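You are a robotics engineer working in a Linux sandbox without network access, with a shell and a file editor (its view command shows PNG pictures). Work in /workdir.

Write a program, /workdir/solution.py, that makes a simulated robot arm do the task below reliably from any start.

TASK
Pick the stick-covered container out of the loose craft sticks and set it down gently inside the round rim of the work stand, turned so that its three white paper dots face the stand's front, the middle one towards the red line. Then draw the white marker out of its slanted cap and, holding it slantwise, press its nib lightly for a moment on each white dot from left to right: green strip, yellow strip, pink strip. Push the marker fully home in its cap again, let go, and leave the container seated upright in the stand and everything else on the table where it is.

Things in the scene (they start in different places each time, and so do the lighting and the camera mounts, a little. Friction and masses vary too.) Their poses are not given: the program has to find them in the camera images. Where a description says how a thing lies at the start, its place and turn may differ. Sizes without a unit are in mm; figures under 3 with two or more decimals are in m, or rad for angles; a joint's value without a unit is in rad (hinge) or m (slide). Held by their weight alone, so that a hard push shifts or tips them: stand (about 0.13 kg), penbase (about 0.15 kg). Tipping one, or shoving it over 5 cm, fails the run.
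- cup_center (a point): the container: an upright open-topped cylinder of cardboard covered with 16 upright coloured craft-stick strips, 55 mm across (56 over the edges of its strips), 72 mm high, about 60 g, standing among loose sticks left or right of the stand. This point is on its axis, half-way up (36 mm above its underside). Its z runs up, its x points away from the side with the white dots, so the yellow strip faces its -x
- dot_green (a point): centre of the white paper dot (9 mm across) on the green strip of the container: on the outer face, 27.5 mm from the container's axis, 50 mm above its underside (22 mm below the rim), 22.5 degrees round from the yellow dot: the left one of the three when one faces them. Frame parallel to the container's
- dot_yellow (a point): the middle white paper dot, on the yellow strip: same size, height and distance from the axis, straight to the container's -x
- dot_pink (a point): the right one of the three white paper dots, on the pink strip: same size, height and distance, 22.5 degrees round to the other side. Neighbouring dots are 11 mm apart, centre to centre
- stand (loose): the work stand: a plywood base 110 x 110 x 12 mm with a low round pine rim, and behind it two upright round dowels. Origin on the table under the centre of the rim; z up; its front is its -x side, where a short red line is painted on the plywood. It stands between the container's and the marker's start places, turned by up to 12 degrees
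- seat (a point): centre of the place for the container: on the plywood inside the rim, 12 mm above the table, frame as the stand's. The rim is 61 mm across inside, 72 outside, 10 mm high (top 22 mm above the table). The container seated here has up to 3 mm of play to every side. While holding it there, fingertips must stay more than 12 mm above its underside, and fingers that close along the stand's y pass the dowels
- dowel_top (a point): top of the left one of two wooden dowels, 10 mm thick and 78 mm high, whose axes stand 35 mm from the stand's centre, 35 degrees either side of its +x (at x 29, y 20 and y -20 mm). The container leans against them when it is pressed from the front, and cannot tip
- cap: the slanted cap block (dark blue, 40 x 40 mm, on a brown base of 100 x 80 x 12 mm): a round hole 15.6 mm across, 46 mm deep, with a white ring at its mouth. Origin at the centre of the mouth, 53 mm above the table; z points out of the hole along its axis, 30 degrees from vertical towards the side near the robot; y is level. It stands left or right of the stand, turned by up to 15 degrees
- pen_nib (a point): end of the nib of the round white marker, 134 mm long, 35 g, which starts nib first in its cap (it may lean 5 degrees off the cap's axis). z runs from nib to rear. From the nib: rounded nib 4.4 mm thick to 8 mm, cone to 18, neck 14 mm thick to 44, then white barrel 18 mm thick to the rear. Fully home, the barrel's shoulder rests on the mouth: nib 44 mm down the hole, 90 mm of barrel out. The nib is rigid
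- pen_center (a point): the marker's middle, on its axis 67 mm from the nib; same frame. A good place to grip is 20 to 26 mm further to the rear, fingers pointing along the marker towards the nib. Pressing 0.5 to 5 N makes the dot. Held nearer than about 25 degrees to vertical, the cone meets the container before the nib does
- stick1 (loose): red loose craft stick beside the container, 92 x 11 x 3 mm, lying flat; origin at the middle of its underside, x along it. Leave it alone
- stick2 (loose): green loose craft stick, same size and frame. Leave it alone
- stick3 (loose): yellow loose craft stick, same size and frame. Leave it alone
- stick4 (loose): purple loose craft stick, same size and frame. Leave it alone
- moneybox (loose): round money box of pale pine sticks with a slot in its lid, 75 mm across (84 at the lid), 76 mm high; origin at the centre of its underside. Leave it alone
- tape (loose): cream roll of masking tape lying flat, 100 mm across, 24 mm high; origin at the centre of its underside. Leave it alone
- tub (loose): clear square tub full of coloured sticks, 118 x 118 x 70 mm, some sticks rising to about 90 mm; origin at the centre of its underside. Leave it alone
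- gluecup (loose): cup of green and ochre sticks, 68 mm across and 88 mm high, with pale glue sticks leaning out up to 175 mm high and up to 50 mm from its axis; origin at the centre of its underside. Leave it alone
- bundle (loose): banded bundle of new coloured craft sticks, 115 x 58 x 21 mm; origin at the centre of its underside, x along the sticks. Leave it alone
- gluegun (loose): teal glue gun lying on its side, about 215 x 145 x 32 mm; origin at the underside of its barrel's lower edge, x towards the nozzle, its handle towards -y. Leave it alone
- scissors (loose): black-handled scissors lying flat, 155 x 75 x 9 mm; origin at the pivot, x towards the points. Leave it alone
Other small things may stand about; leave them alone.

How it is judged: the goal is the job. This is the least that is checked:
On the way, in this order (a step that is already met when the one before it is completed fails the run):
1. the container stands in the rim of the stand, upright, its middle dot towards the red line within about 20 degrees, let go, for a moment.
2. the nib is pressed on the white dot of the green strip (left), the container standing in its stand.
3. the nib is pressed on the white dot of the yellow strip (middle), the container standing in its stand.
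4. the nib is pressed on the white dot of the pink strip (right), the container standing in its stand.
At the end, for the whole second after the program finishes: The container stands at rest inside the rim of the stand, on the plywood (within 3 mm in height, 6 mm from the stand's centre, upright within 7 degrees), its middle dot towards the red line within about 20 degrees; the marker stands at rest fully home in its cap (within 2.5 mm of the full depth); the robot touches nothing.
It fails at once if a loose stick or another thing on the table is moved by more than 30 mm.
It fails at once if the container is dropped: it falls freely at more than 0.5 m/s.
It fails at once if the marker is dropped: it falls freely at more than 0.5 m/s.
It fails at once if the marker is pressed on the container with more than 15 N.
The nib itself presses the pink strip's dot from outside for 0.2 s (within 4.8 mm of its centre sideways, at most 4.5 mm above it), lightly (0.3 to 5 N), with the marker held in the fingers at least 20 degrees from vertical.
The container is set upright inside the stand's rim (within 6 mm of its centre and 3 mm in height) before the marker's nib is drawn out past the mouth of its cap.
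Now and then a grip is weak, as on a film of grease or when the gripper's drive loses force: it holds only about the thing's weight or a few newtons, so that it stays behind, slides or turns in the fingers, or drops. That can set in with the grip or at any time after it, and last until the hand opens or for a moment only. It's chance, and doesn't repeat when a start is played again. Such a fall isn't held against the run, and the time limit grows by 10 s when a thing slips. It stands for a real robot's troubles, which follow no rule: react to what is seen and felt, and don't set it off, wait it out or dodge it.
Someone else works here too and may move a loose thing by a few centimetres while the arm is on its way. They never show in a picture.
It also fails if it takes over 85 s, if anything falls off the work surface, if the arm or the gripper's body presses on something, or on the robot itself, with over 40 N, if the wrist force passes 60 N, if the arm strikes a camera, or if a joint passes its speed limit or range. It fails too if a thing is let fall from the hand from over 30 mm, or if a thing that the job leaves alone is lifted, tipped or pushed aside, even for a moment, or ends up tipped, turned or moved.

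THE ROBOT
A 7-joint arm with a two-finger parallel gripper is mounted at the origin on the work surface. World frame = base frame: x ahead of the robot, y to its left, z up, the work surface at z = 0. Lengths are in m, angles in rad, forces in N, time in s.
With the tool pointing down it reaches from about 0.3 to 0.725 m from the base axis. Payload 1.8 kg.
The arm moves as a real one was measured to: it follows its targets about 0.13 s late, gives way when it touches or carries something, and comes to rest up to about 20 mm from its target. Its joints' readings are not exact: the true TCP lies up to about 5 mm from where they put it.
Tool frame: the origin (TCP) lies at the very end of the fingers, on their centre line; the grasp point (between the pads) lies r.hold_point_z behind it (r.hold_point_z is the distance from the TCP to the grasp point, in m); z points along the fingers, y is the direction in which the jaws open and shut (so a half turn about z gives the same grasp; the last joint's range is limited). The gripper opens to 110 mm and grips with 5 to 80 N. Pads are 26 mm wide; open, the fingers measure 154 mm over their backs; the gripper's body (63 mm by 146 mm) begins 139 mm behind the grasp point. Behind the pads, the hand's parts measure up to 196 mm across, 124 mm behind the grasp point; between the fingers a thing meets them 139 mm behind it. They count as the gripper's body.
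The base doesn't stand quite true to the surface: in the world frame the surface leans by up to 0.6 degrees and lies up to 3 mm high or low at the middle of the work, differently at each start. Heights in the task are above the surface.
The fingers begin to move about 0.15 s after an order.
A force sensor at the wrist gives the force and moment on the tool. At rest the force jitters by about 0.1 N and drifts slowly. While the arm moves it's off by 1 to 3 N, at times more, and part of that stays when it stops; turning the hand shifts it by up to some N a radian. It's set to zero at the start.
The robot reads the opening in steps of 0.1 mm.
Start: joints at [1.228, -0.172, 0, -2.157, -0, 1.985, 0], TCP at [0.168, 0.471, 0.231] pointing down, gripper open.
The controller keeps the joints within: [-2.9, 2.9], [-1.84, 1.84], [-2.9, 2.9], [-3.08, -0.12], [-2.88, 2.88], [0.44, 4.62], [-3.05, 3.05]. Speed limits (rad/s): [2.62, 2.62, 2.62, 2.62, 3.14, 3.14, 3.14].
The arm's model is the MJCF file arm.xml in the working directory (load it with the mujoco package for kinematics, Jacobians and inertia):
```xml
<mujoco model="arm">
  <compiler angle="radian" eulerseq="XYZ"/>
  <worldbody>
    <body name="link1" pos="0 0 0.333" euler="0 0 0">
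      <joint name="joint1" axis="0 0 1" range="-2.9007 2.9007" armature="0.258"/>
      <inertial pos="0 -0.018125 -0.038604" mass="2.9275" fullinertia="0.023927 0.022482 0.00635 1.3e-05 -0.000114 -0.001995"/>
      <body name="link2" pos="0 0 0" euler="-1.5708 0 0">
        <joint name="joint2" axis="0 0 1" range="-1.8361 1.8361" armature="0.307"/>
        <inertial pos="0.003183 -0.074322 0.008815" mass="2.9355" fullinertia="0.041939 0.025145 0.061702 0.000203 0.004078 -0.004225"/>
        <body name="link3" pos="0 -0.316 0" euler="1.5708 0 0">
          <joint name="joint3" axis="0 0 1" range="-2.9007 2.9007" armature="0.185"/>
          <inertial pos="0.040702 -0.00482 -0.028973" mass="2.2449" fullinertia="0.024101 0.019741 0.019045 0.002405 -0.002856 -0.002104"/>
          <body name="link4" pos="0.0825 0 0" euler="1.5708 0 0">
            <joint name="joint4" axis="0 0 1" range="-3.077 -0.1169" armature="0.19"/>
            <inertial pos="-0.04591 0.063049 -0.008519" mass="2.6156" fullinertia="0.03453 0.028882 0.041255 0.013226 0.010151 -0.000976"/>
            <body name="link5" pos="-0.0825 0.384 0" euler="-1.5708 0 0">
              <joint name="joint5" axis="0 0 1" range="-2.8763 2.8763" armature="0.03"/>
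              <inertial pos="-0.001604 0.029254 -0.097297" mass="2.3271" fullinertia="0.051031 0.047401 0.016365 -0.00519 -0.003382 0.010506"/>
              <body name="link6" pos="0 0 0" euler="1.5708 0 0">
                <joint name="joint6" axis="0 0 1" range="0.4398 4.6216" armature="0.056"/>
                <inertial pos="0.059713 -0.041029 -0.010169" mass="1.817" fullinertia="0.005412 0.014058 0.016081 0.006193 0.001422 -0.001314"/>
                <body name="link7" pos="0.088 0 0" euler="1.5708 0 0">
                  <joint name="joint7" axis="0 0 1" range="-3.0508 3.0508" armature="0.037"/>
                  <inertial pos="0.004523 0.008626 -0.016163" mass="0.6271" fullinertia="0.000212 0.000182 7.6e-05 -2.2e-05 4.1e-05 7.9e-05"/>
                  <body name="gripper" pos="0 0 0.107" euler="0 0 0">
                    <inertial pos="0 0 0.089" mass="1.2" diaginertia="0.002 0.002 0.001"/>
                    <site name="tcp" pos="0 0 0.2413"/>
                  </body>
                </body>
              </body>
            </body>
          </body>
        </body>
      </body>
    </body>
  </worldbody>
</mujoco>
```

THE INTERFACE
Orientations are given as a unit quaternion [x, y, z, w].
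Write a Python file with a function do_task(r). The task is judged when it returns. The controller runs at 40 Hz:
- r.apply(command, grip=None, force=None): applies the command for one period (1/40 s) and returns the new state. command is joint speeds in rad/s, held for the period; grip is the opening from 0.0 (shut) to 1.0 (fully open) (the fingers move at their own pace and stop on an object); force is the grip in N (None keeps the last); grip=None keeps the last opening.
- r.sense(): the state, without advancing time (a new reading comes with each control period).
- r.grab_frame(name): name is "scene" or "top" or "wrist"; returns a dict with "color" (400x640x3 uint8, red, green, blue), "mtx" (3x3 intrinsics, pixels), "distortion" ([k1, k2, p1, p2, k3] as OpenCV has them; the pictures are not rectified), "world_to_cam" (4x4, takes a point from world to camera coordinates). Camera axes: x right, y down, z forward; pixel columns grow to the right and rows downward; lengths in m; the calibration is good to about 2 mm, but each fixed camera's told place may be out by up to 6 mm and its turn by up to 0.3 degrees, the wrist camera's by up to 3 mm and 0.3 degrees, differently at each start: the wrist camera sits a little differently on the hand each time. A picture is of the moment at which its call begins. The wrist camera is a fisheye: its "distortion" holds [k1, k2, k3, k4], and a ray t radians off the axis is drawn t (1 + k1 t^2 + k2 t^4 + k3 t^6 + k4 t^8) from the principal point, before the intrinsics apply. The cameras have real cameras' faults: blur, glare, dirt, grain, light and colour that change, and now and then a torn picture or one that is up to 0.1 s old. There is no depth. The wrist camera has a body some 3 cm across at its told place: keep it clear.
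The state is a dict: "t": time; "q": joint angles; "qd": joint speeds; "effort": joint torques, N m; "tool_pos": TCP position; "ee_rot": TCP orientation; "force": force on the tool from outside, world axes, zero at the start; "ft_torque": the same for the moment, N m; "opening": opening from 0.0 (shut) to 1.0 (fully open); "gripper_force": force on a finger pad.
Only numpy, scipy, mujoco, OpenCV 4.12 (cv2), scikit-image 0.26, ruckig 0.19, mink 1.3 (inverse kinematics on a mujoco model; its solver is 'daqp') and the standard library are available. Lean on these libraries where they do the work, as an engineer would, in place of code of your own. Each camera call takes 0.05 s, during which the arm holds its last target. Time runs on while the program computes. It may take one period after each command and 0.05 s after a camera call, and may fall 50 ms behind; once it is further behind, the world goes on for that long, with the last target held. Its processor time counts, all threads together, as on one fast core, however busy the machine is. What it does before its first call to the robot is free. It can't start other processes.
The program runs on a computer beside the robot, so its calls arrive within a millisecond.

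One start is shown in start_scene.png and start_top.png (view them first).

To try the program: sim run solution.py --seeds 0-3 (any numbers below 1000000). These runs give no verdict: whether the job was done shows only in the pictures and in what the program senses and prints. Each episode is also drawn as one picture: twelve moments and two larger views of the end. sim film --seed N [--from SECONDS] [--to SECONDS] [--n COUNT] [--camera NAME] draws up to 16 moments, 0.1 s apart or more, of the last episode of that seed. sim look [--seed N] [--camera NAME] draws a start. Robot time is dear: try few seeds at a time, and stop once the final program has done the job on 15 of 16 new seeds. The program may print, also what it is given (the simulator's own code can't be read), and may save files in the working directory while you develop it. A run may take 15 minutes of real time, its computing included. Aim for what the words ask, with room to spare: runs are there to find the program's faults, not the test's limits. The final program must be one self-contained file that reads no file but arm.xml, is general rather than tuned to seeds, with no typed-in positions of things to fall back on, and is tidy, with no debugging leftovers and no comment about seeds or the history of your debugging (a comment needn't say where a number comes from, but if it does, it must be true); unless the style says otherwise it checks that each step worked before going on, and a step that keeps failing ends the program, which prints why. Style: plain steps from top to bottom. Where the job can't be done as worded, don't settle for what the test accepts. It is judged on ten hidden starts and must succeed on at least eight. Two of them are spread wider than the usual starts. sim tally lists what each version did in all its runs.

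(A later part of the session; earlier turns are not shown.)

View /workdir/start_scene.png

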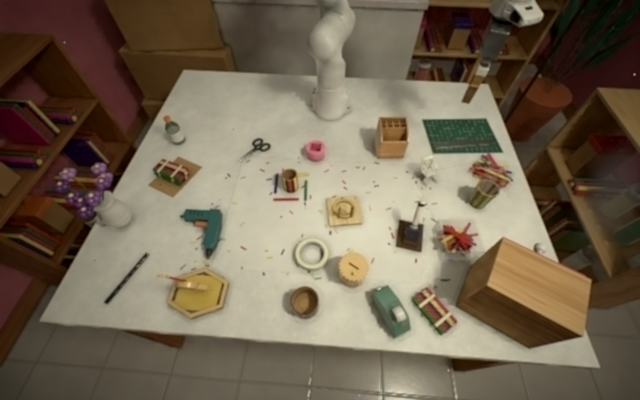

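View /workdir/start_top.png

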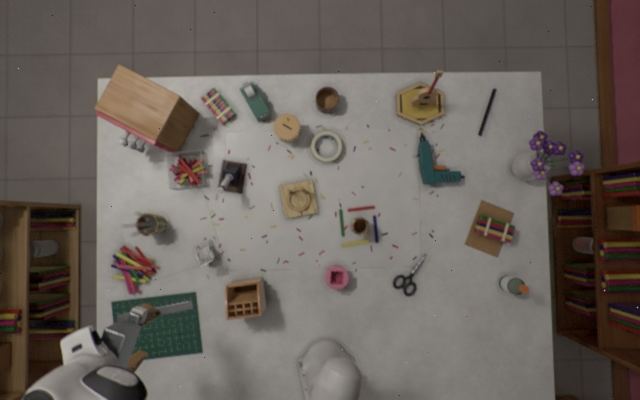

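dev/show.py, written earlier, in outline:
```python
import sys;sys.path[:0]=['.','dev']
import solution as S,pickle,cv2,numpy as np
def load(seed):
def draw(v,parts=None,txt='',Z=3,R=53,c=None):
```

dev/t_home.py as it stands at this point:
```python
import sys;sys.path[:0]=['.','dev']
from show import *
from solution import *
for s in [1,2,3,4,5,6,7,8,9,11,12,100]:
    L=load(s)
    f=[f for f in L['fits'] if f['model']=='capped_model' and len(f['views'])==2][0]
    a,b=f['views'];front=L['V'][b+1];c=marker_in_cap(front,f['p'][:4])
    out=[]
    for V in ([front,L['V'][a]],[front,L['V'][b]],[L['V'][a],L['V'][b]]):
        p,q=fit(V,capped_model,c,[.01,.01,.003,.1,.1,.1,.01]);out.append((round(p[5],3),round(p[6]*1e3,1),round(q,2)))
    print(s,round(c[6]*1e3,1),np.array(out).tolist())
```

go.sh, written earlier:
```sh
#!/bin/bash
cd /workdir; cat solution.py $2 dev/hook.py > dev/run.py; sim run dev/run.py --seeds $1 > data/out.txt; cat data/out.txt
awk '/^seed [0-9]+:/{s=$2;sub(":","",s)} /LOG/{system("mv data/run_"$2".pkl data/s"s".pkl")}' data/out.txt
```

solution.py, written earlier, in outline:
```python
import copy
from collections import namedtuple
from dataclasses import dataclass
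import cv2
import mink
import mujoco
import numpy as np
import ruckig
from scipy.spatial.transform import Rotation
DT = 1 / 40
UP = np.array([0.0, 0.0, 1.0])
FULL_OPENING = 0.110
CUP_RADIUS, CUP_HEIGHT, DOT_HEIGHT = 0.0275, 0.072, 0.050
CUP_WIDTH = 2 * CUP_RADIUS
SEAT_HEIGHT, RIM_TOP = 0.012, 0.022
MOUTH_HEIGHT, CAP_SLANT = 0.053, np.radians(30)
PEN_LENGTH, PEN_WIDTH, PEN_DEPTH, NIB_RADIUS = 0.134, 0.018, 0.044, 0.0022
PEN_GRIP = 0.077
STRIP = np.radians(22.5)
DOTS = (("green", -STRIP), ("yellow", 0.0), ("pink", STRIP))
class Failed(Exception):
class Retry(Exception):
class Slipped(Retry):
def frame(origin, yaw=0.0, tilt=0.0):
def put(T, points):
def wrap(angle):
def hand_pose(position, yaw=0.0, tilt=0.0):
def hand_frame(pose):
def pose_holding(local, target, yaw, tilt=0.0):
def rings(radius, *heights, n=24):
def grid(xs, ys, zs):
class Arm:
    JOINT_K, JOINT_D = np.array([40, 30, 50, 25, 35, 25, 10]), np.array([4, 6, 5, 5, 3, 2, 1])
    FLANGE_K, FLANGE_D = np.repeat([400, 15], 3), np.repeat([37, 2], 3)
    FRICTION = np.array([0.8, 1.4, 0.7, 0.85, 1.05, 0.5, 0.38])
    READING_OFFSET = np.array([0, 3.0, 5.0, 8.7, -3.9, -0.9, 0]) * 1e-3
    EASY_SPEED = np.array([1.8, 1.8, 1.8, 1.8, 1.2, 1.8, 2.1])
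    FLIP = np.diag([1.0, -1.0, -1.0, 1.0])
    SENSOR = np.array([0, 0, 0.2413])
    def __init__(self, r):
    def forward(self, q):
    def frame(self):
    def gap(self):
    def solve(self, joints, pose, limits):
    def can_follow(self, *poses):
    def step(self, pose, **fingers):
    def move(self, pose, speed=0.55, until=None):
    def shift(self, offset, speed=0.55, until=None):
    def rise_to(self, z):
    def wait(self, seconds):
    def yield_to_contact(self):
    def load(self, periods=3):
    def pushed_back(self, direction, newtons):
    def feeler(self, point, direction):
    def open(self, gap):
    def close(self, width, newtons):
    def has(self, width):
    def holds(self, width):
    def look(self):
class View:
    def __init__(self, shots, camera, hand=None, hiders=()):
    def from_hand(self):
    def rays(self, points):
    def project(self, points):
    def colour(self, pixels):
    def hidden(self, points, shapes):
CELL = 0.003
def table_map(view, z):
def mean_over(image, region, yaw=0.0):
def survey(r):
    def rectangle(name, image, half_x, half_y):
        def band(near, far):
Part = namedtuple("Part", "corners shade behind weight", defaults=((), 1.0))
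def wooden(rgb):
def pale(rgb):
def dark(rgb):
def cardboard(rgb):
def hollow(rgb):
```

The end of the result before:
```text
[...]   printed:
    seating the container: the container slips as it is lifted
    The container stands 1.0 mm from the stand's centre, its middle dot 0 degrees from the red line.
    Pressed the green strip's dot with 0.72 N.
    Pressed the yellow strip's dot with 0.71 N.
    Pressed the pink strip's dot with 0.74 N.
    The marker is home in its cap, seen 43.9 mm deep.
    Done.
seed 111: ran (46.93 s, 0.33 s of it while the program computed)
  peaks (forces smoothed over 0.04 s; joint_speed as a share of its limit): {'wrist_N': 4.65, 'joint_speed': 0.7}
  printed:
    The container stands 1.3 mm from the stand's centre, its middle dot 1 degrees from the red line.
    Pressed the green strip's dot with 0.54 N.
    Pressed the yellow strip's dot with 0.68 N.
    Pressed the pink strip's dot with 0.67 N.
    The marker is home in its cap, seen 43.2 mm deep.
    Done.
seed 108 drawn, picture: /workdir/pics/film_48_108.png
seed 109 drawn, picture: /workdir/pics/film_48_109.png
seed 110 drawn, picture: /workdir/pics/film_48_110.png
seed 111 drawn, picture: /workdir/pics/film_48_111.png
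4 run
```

```bash
cd /workdir && dev/go.sh 108; python dev/show.py 108 0 30
```

View /workdir/data/m.png

```text
seed 108: ran (85.78 s, 0.6 s of it while the program computed)
  peaks (forces smoothed over 0.04 s; joint_speed as a share of its limit): {'wrist_N': 4.68, 'joint_speed': 0.69}; upsets: ['stand was moved 27 mm at 2.3 s']
  printed:
      yaw -128 match 0.87 [ 0.5409 -0.3008 -0.0024]
      t8.7 held [ 0.0036  0.     -0.026   0.0508  0.004 ] -0.0004
      down at [ 0.5914 -0.0683  0.0008]
      stand [ 0.5914 -0.0681 -0.0016 -0.0536]
      yaw -2 match 0.91 [ 0.5876 -0.0689  0.0121]
    The container stands 4.4 mm from the stand's centre, its middle dot 1 degrees from the red line.
      t18.6 seated [ 0.592  -0.069   0.0001 -0.0606 -0.0044  0.     -0.    ] 1.5
      t30.8 press 0.42 dur 1.4 f 0.42 max 0.54 touch 0.2 end 3.1 side -0.0 z -1.1
    Pressed the green strip's dot with 0.42 N.
      t34.1 press 0.54 dur 1.4 f 0.54 max 0.76 touch 0.7 end 3.0 side -0.2 z -1.0
    Pressed the yellow strip's dot with 0.54 N.
      t37.1 press 0.68 dur 1.2 f 0.68 max 0.86 touch 0.7 end 2.0 side 0.1 z -0.7
    Pressed the pink strip's dot with 0.68 N.
      t43.0 nib in cap [ 0.0002  0.     -0.0449] [ 0.5789  0.081  -0.0006  0.0256] [-0.0006  0.0003  0.0188  0.6509] stand [ 0.5933 -0.0684  0.     -0.0553 -0.0003 -0.001  -0.    ]
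    capping the marker: the marker is not fully home
    The grip is weak: gripping again.
      t57.3 nib in cap [ 0.0003  0.     -0.0443] [ 0.5795  0.0808 -0.0006  0.0342] [-0.0003  0.0003  0.0192  0.649 ] stand [ 0.5933 -0.0684  0.     -0.0553 -0.0003 -0.001  -0.    ]
    capping the marker: the marker is not fully home
      t70.4 nib in cap [ 0.0003 -0.0001 -0.0439] [ 0.5799  0.0806 -0.0006  0.0382] [-0.0003  0.0004  0.0193  0.6452] stand [ 0.5933 -0.0684  0.     -0.0553 -0.0003 -0.001  -0.    ]
    capping the marker: the marker is not fully home
      t83.4 nib in cap [ 0.0001 -0.0001 -0.0438] [ 0.5801  0.0804 -0.0006  0.0377] [-0.0005  0.0003  0.0194  0.6426] stand [ 0.5933 -0.0684  0.     -0.0553 -0.0003 -0.001  -0.    ]
    Traceback (most recent call last):
      File "/workdir/dev/run.py", line 1310, in do_task
        try: _task(r)
             ~~~~~^^^
      File "/workdir/dev/run.py", line 1262, in do_task
        attempt("capping the marker", lambda: cap_marker(arm, scene), lambda why: renew_grip(arm, scene, why))
        ~~~~~~~^^^^^^^^^^^^^^^^^^^^^^^^^^^^^^^^^^^^^^^^^^^^^^^^^^^^^^^^^^^^^^^^^^^^^^^^^^^^^^^^^^^^^^^^^^^^^^^
      File "/workdir/dev/run.py", line 1243, in attempt
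        return step()
      File "/workdir/dev/run.py", line 1262, in <lambda>
        attempt("capping the marker", lambda: cap_marker(arm, scene), lambda why: renew_grip(arm, scene, why))
                                              ~~~~~~~~~~^^^^^^^^^^^^
      File "/workdir/dev/run.py", line 1223, in cap_marker
        push_marker_home(arm, scene)
        ~~~~~~~~~~~~~~~~^^^^^^^^^^^^
      File "/workdir/dev/run.py", line 1093, in push_marker_home
        return let_go_of_marker(arm, scene)
      File "/workdir/dev/run.py", line 1299, in let_go_of_marker
        _lgm(arm,scene)
        ~~~~^^^^^^^^^^^
      File "/workdir/dev/run.py", line 1110, in let_go_of_marker
        arm.shift(np.clip(SAFE_HEIGHT - arm.pose[2], 0, 0.075) * UP, 0.2)
        ~~~~~~~~~^^^^^^^^^^^^^^^^^^^^^^^^^^^^^^^^^^^^^^^^^^^^^^^^^^^^^^^^
      File "/workdir/dev/run.py", line 201, in shift
        return self.move(self.pose + np.r_[offset, 0, 0], speed, until)
               ~~~~~~~~~^^^^^^^^^^^^^^^^^^^^^^^^^^^^^^^^^^^^^^^^^^^^^^^
      File "/workdir/dev/run.py", line 189, in move
        self.step(start + share * change)
        ~~~~~~~~~^^^^^^^^^^^^^^^^^^^^^^^^
      File "/workdir/dev/run.py", line 1274, in _s
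        if self.state['t']>globals().get('TMAX',84.3): raise TimeoutError
                                                       ^^^^^^^^^^^^^^^^^^
    TimeoutError
    
      final [ 0.5801  0.0804 -0.0006  0.0377]
      minq {'cup': 0.64, 'held_cup': 0.62, 'stand': 0.96, 'seated': 0.89, 'capped': 0.69, 'cap': 0.72, 'held_pen': 0.76}
    LOG 24820004
seed 108 drawn, picture: /workdir/pics/film_49_108.png
1 run
```

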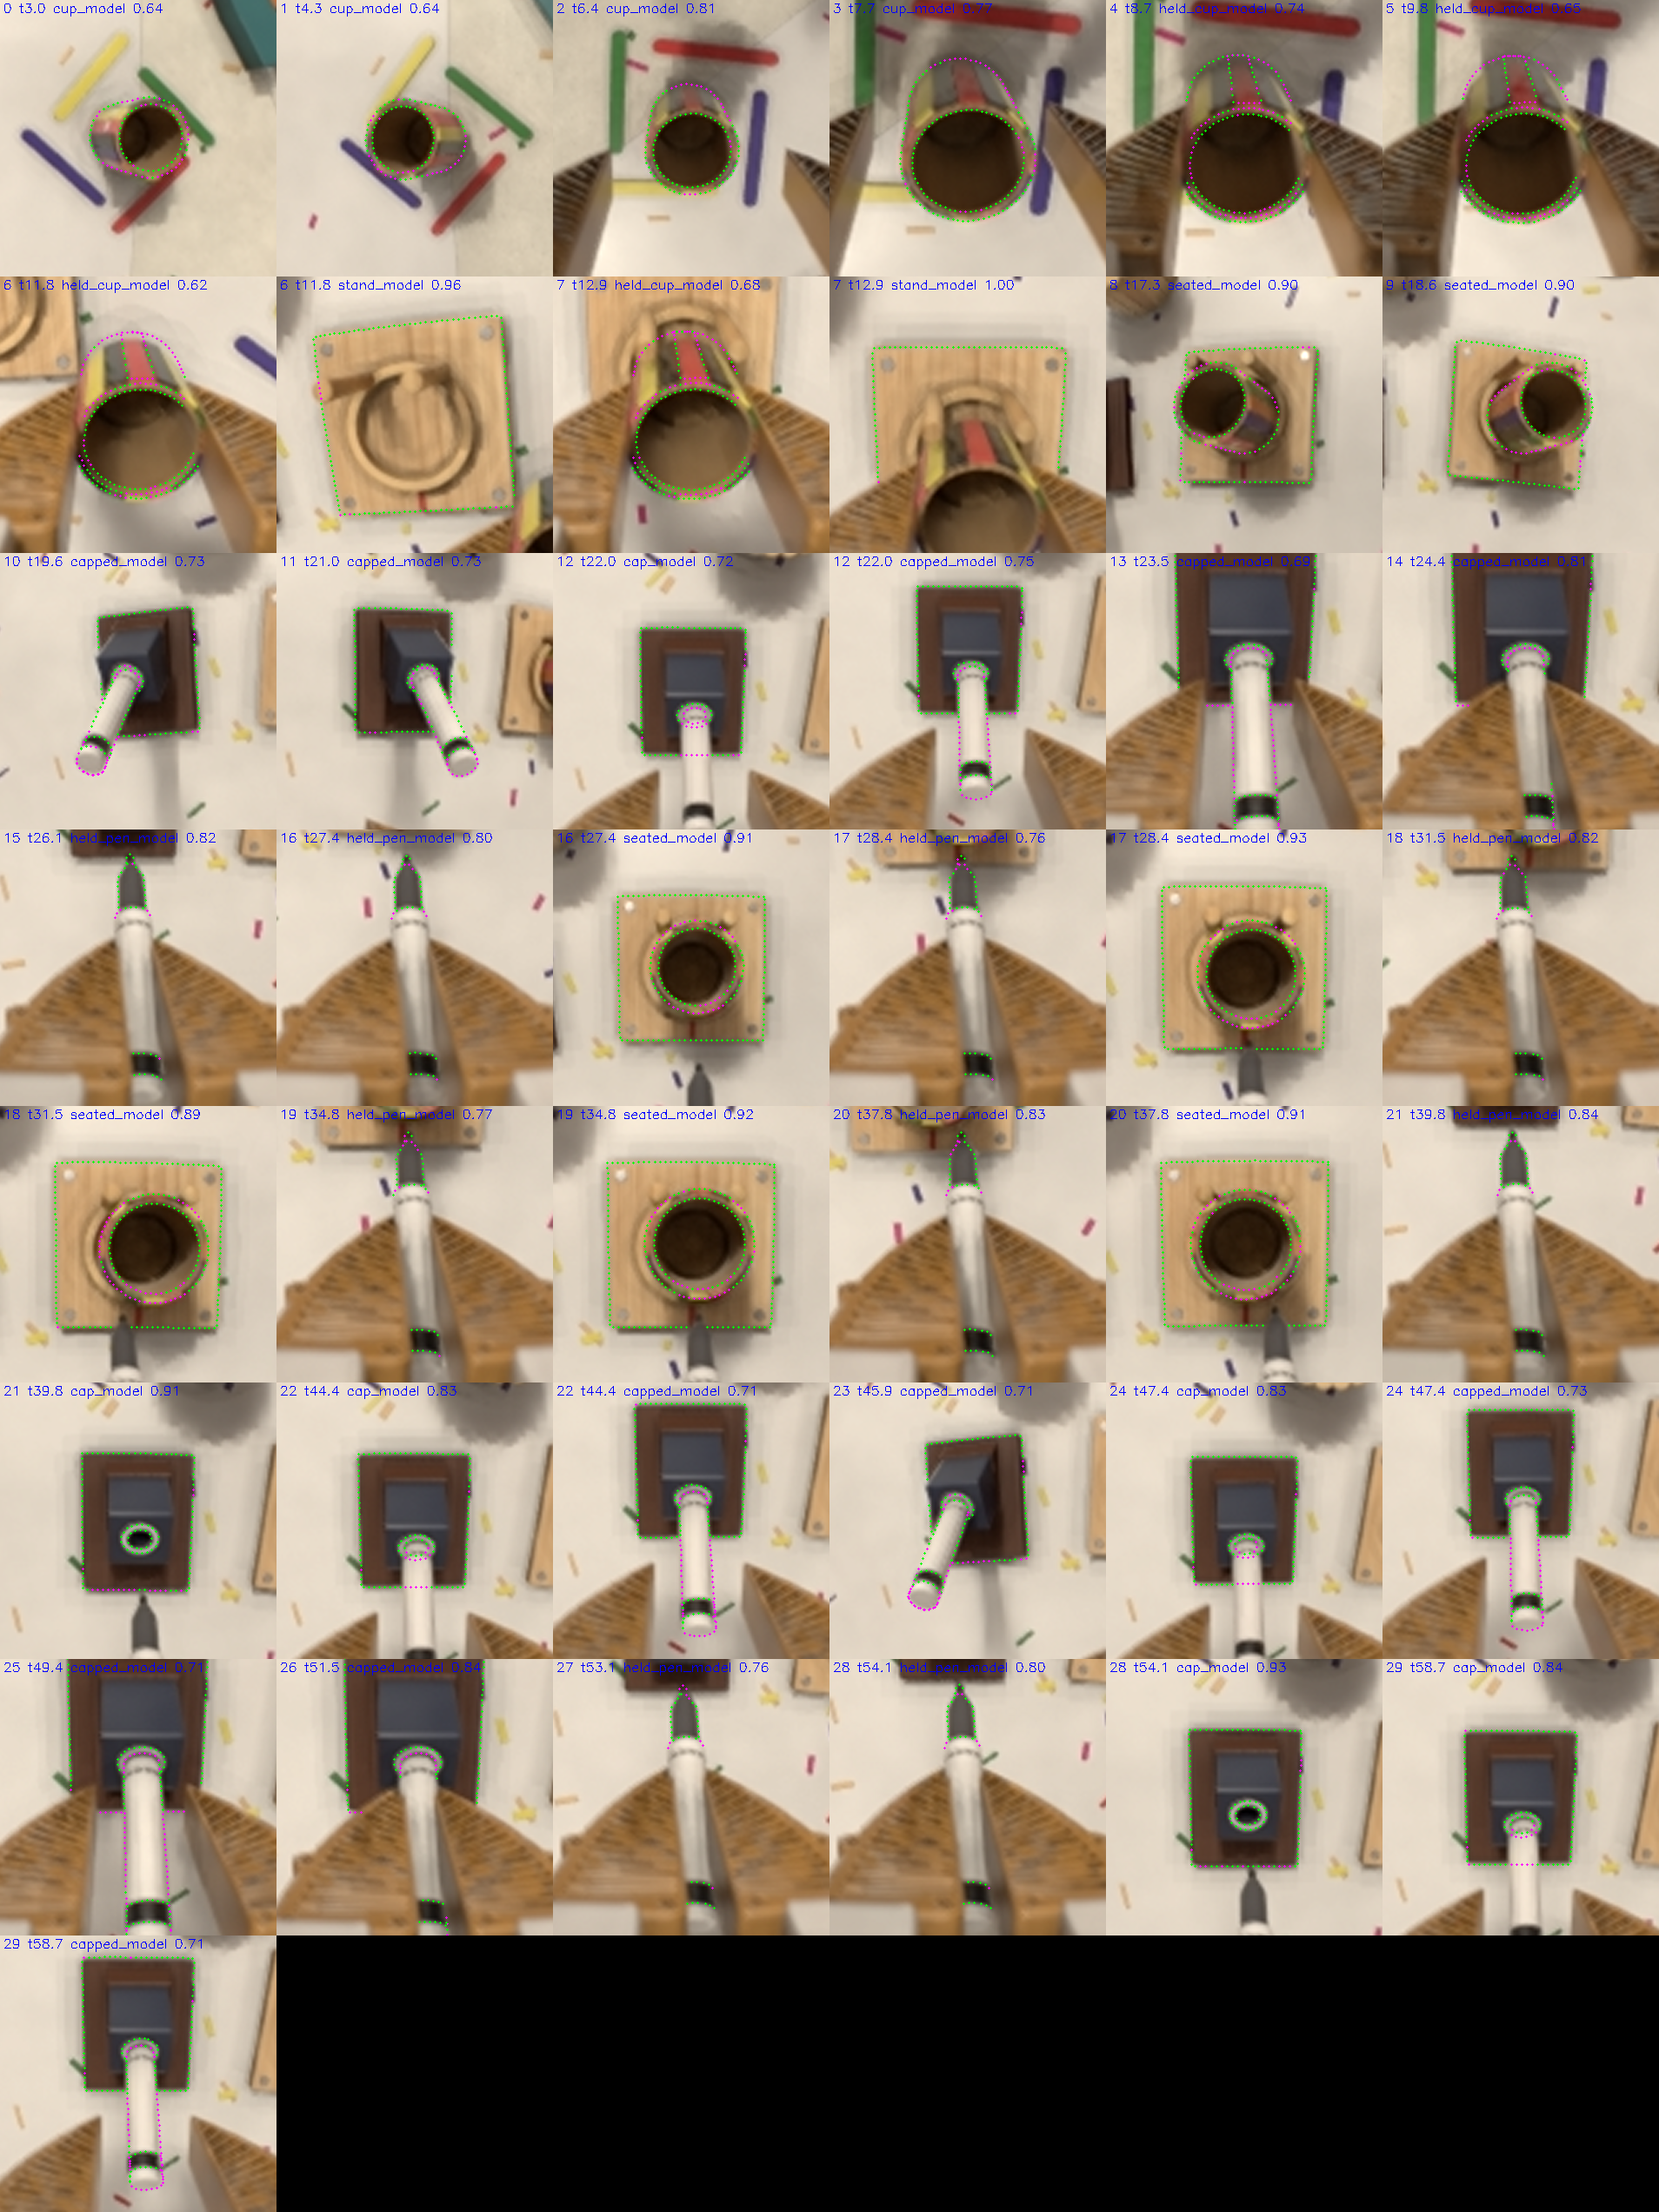

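```bash
cd /workdir && cat > dev/t_home.py <<'E'
import sys;sys.path[:0]=['.','dev']
from show import *
from solution import *
L=load(108);T=[]
for f in L['fits']:
    if f['model']=='capped_model' and len(f['views'])==2:
        V=[L['V'][i] for i in f['views']]
        print(f['views'],f['start'],f['p'],round(f['q'],2))
        for l in(0,-.04,-.08):
          for h in (0,.004):
            p,q=fit(V,capped_model,np.r_[f['start'][:4],0,l,h],[.01,.01,.003,.1,.1,.1,.01]);print('    ',l,h,p,round(q,3))
        if len(T)<6: T+=[draw(v,capped_model(f['p']),'',Z=7,R=42) for v in V]
sheet(T,3)
E
python dev/t_home.py
```

View /workdir/data/m.png

```text
[10, 11] [ 0.5797  0.0811  0.      0.0324  0.0074 -0.0607 -0.0001] [ 0.5796  0.0812 -0.0006  0.0339  0.0069 -0.0642 -0.0001] 0.73
     0 0 [ 0.5795  0.0812 -0.0005  0.0339  0.0051 -0.0669 -0.0007] 0.742
     0 0.004 [ 0.5796  0.0812 -0.0005  0.0336  0.0061 -0.0653 -0.0004] 0.734
     -0.04 0 [ 0.5795  0.0812 -0.0005  0.0337  0.005  -0.0678 -0.0006] 0.739
     -0.04 0.004 [ 0.5796  0.0811 -0.0005  0.0338  0.0055 -0.0663 -0.0005] 0.736
     -0.08 0 [ 0.5796  0.0812 -0.0005  0.0338  0.0051 -0.0701 -0.0008] 0.736
     -0.08 0.004 [ 0.5796  0.0812 -0.0004  0.0335  0.0058 -0.0684 -0.0007] 0.736
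[22, 23] [ 0.5806  0.0812 -0.0007  0.0307 -0.0007 -0.0301  0.0043] [ 0.5811  0.0812 -0.0008  0.0314  0.0126 -0.0729  0.0027] 0.71
     0 0 [ 0.5813  0.0811 -0.0001  0.0315  0.0014 -0.0978  0.0006] 0.712
     0 0.004 [ 0.5811  0.0812 -0.0008  0.0313  0.013  -0.0723  0.0028] 0.714
     -0.04 0 [ 0.5812  0.0812 -0.0004  0.0313  0.0061 -0.0902  0.0015] 0.731
     -0.04 0.004 [ 0.5811  0.0812 -0.0007  0.0314  0.0129 -0.0735  0.0027] 0.714
     -0.08 0 [ 0.5811  0.0812 -0.0006  0.0316  0.0072 -0.0824  0.0022] 0.723
     -0.08 0.004 [ 0.5811  0.0812 -0.0007  0.0313  0.0133 -0.0745  0.0027] 0.717
[29, 30] [ 0.5801  0.0809 -0.0007  0.034  -0.0006 -0.0307  0.0041] [ 0.5806  0.0809 -0.0011  0.0337  0.0159 -0.0695  0.0029] 0.71
     0 0 [ 0.581   0.0808 -0.0005  0.0338 -0.011  -0.1293 -0.003 ] 0.668
     0 0.004 [ 0.5806  0.0809 -0.0011  0.0338  0.0167 -0.0674  0.003 ] 0.699
     -0.04 0 [ 0.5806  0.0809 -0.0009  0.0334  0.013  -0.0743  0.0026] 0.711
     -0.04 0.004 [ 0.5806  0.0809 -0.0011  0.0337  0.0159 -0.0699  0.0029] 0.709
     -0.08 0 [ 0.581   0.0808 -0.0004  0.0337 -0.0096 -0.1323 -0.0031] 0.672
     -0.08 0.004 [ 0.5806  0.0809 -0.001   0.0338  0.0159 -0.0709  0.0028] 0.709
[36, 37] [ 0.5807  0.0808 -0.0006  0.0359 -0.0009 -0.03    0.0043] [ 0.5812  0.0808 -0.0009  0.0366  0.0149 -0.0691  0.003 ] 0.72
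     0 0 [ 0.5813  0.0808 -0.0008  0.0364  0.0084 -0.0795  0.0023] 0.733
     0 0.004 [ 0.5812  0.0808 -0.0009  0.0368  0.0149 -0.0672  0.0031] 0.722
     -0.04 0 [ 0.5812  0.0808 -0.0008  0.0367  0.0124 -0.0724  0.0028] 0.729
     -0.04 0.004 [ 0.5812  0.0808 -0.0009  0.0367  0.0137 -0.0707  0.0029] 0.724
     -0.08 0 [ 0.5812  0.0808 -0.0007  0.0366  0.0115 -0.075   0.0025] 0.722
     -0.08 0.004 [ 0.5812  0.0808 -0.0008  0.0367  0.0135 -0.071   0.0028] 0.724
```

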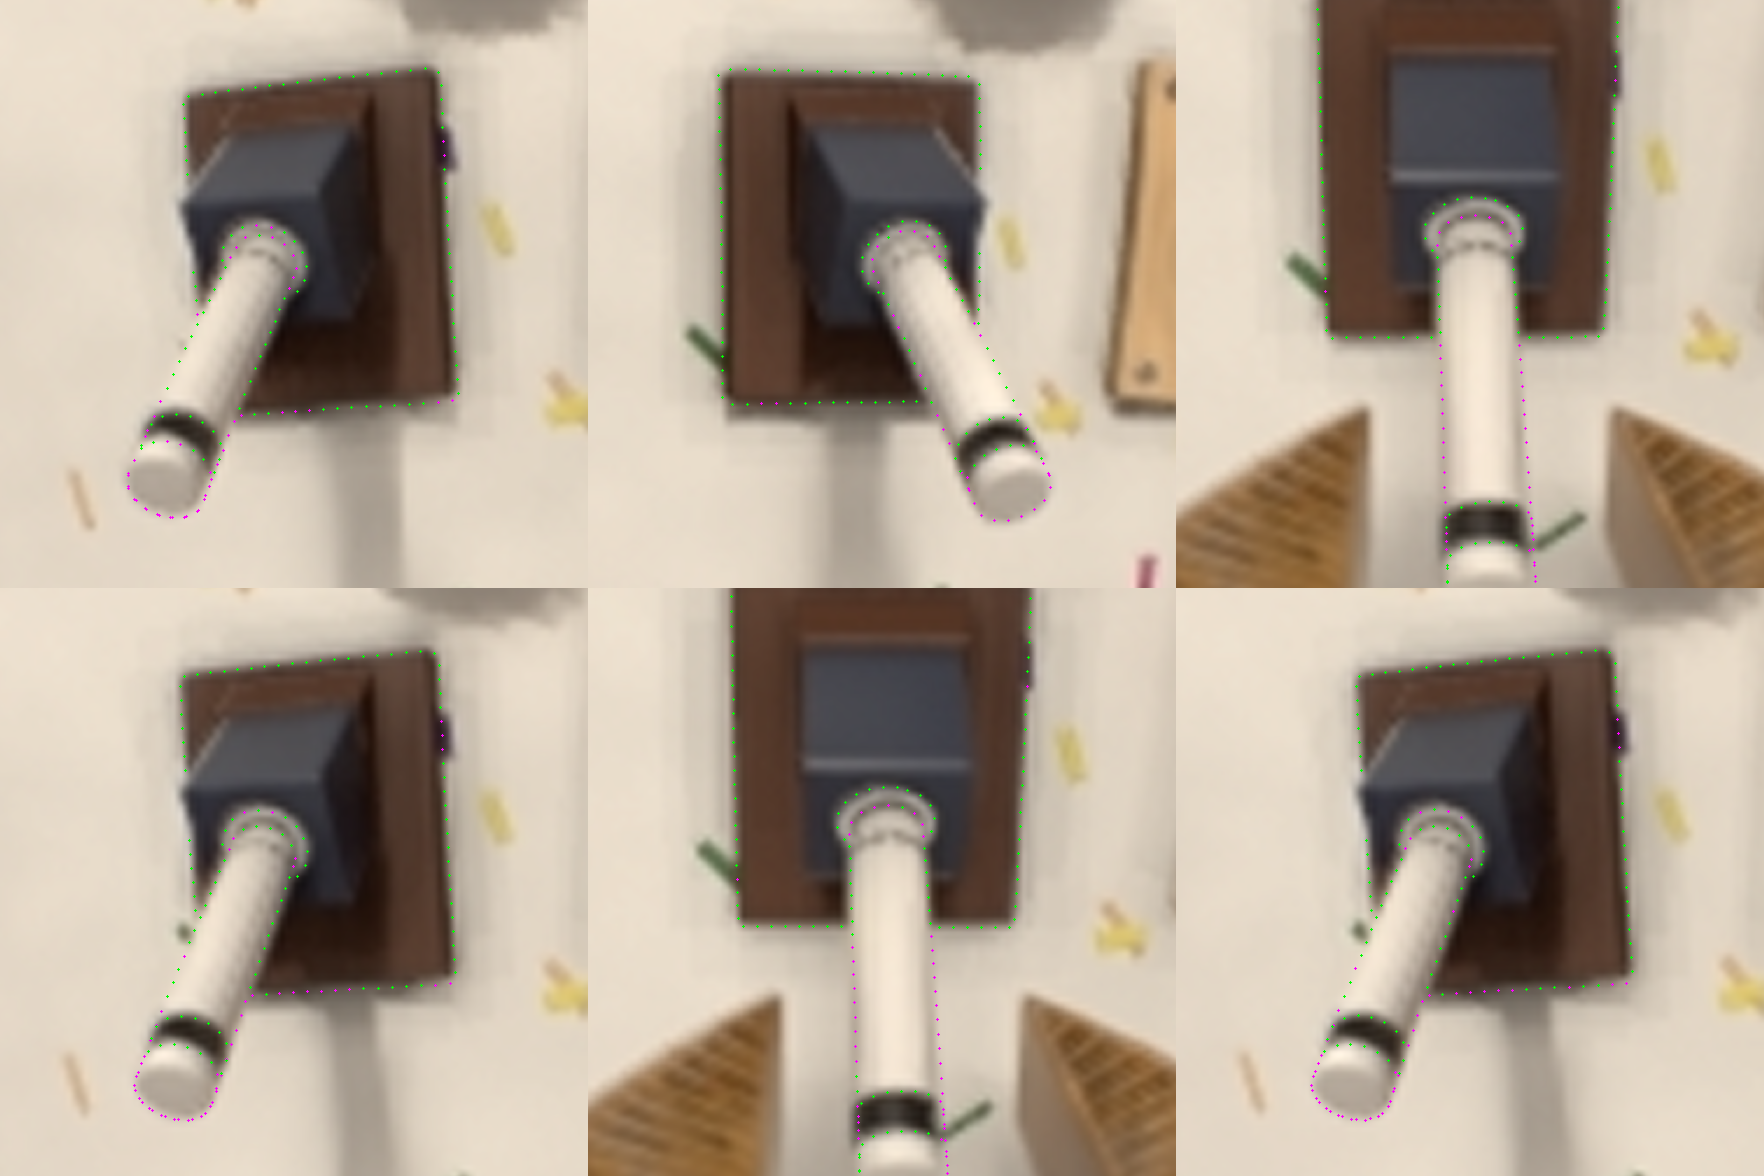

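```bash
cd /workdir && cat > dev/t_home2.py <<'E'
import sys;sys.path[:0]=['.','dev']
from show import *
from solution import *
T=[]
def strip(v,cap,txt):
    cap,_=fit([v],capped_model,relocate(v,CAPPED,np.r_[cap,0,-.06,0]),[.01,.01,.0003,.1,.06,.06,.001])
    M=mouth_frame(cap);h,y=np.meshgrid(np.arange(-.016,.022,.0001),np.arange(-.014,.014,.0002),indexing='ij')
    P=put(M,np.dstack([np.full_like(h,.009),y,h]))
    im=v.colour(v.project(P))[:,:,::-1];im=(im*235/np.percentile(im,98)).clip(0,255).astype(np.uint8).copy()
    for k in range(0,380,20): cv2.line(im,(0,k),(12 if k!=160 else 40,k),(0,0,255) if k==160 else (0,255,0))
    cv2.putText(im,txt,(3,372),0,.45,(255,0,0));return im
for s in [108,100,2,8,5,4]:
    L=load(s)
    f=[f for f in L['fits'] if f['model']=='capped_model' and len(f['views'])==2][0]
    b=f['views'][1]+1
    e=[g['views'][0] for g in L['fits'] if g['model']=='capped_model' and len(g['views'])==1 and g['spread'][6]>.002 and g['views'][0]>b+5][0]
    T+=[strip(L['V'][b],f['p'][:4],f'{s} before'),strip(L['V'][e],f['p'][:4],f'{s} after')]
    d=L['V'][b].eye-mouth_frame(f['p'])[:3,3];print(s,np.degrees(np.arccos(d@mouth_frame(f['p'])[:3,2]/np.linalg.norm(d))),np.linalg.norm(d))
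sheet(T,12)
E
python dev/t_home2.py
```

View /workdir/data/m.png

```text
108 45.37739927395083 0.3232608428934255
100 46.52022904663216 0.323598725901178
2 46.0186569564313 0.3233981592192689
8 46.54607859364719 0.3228993716799272
5 46.314163069428446 0.32343866284333483
4 46.84965525121993 0.32305859190005914
```

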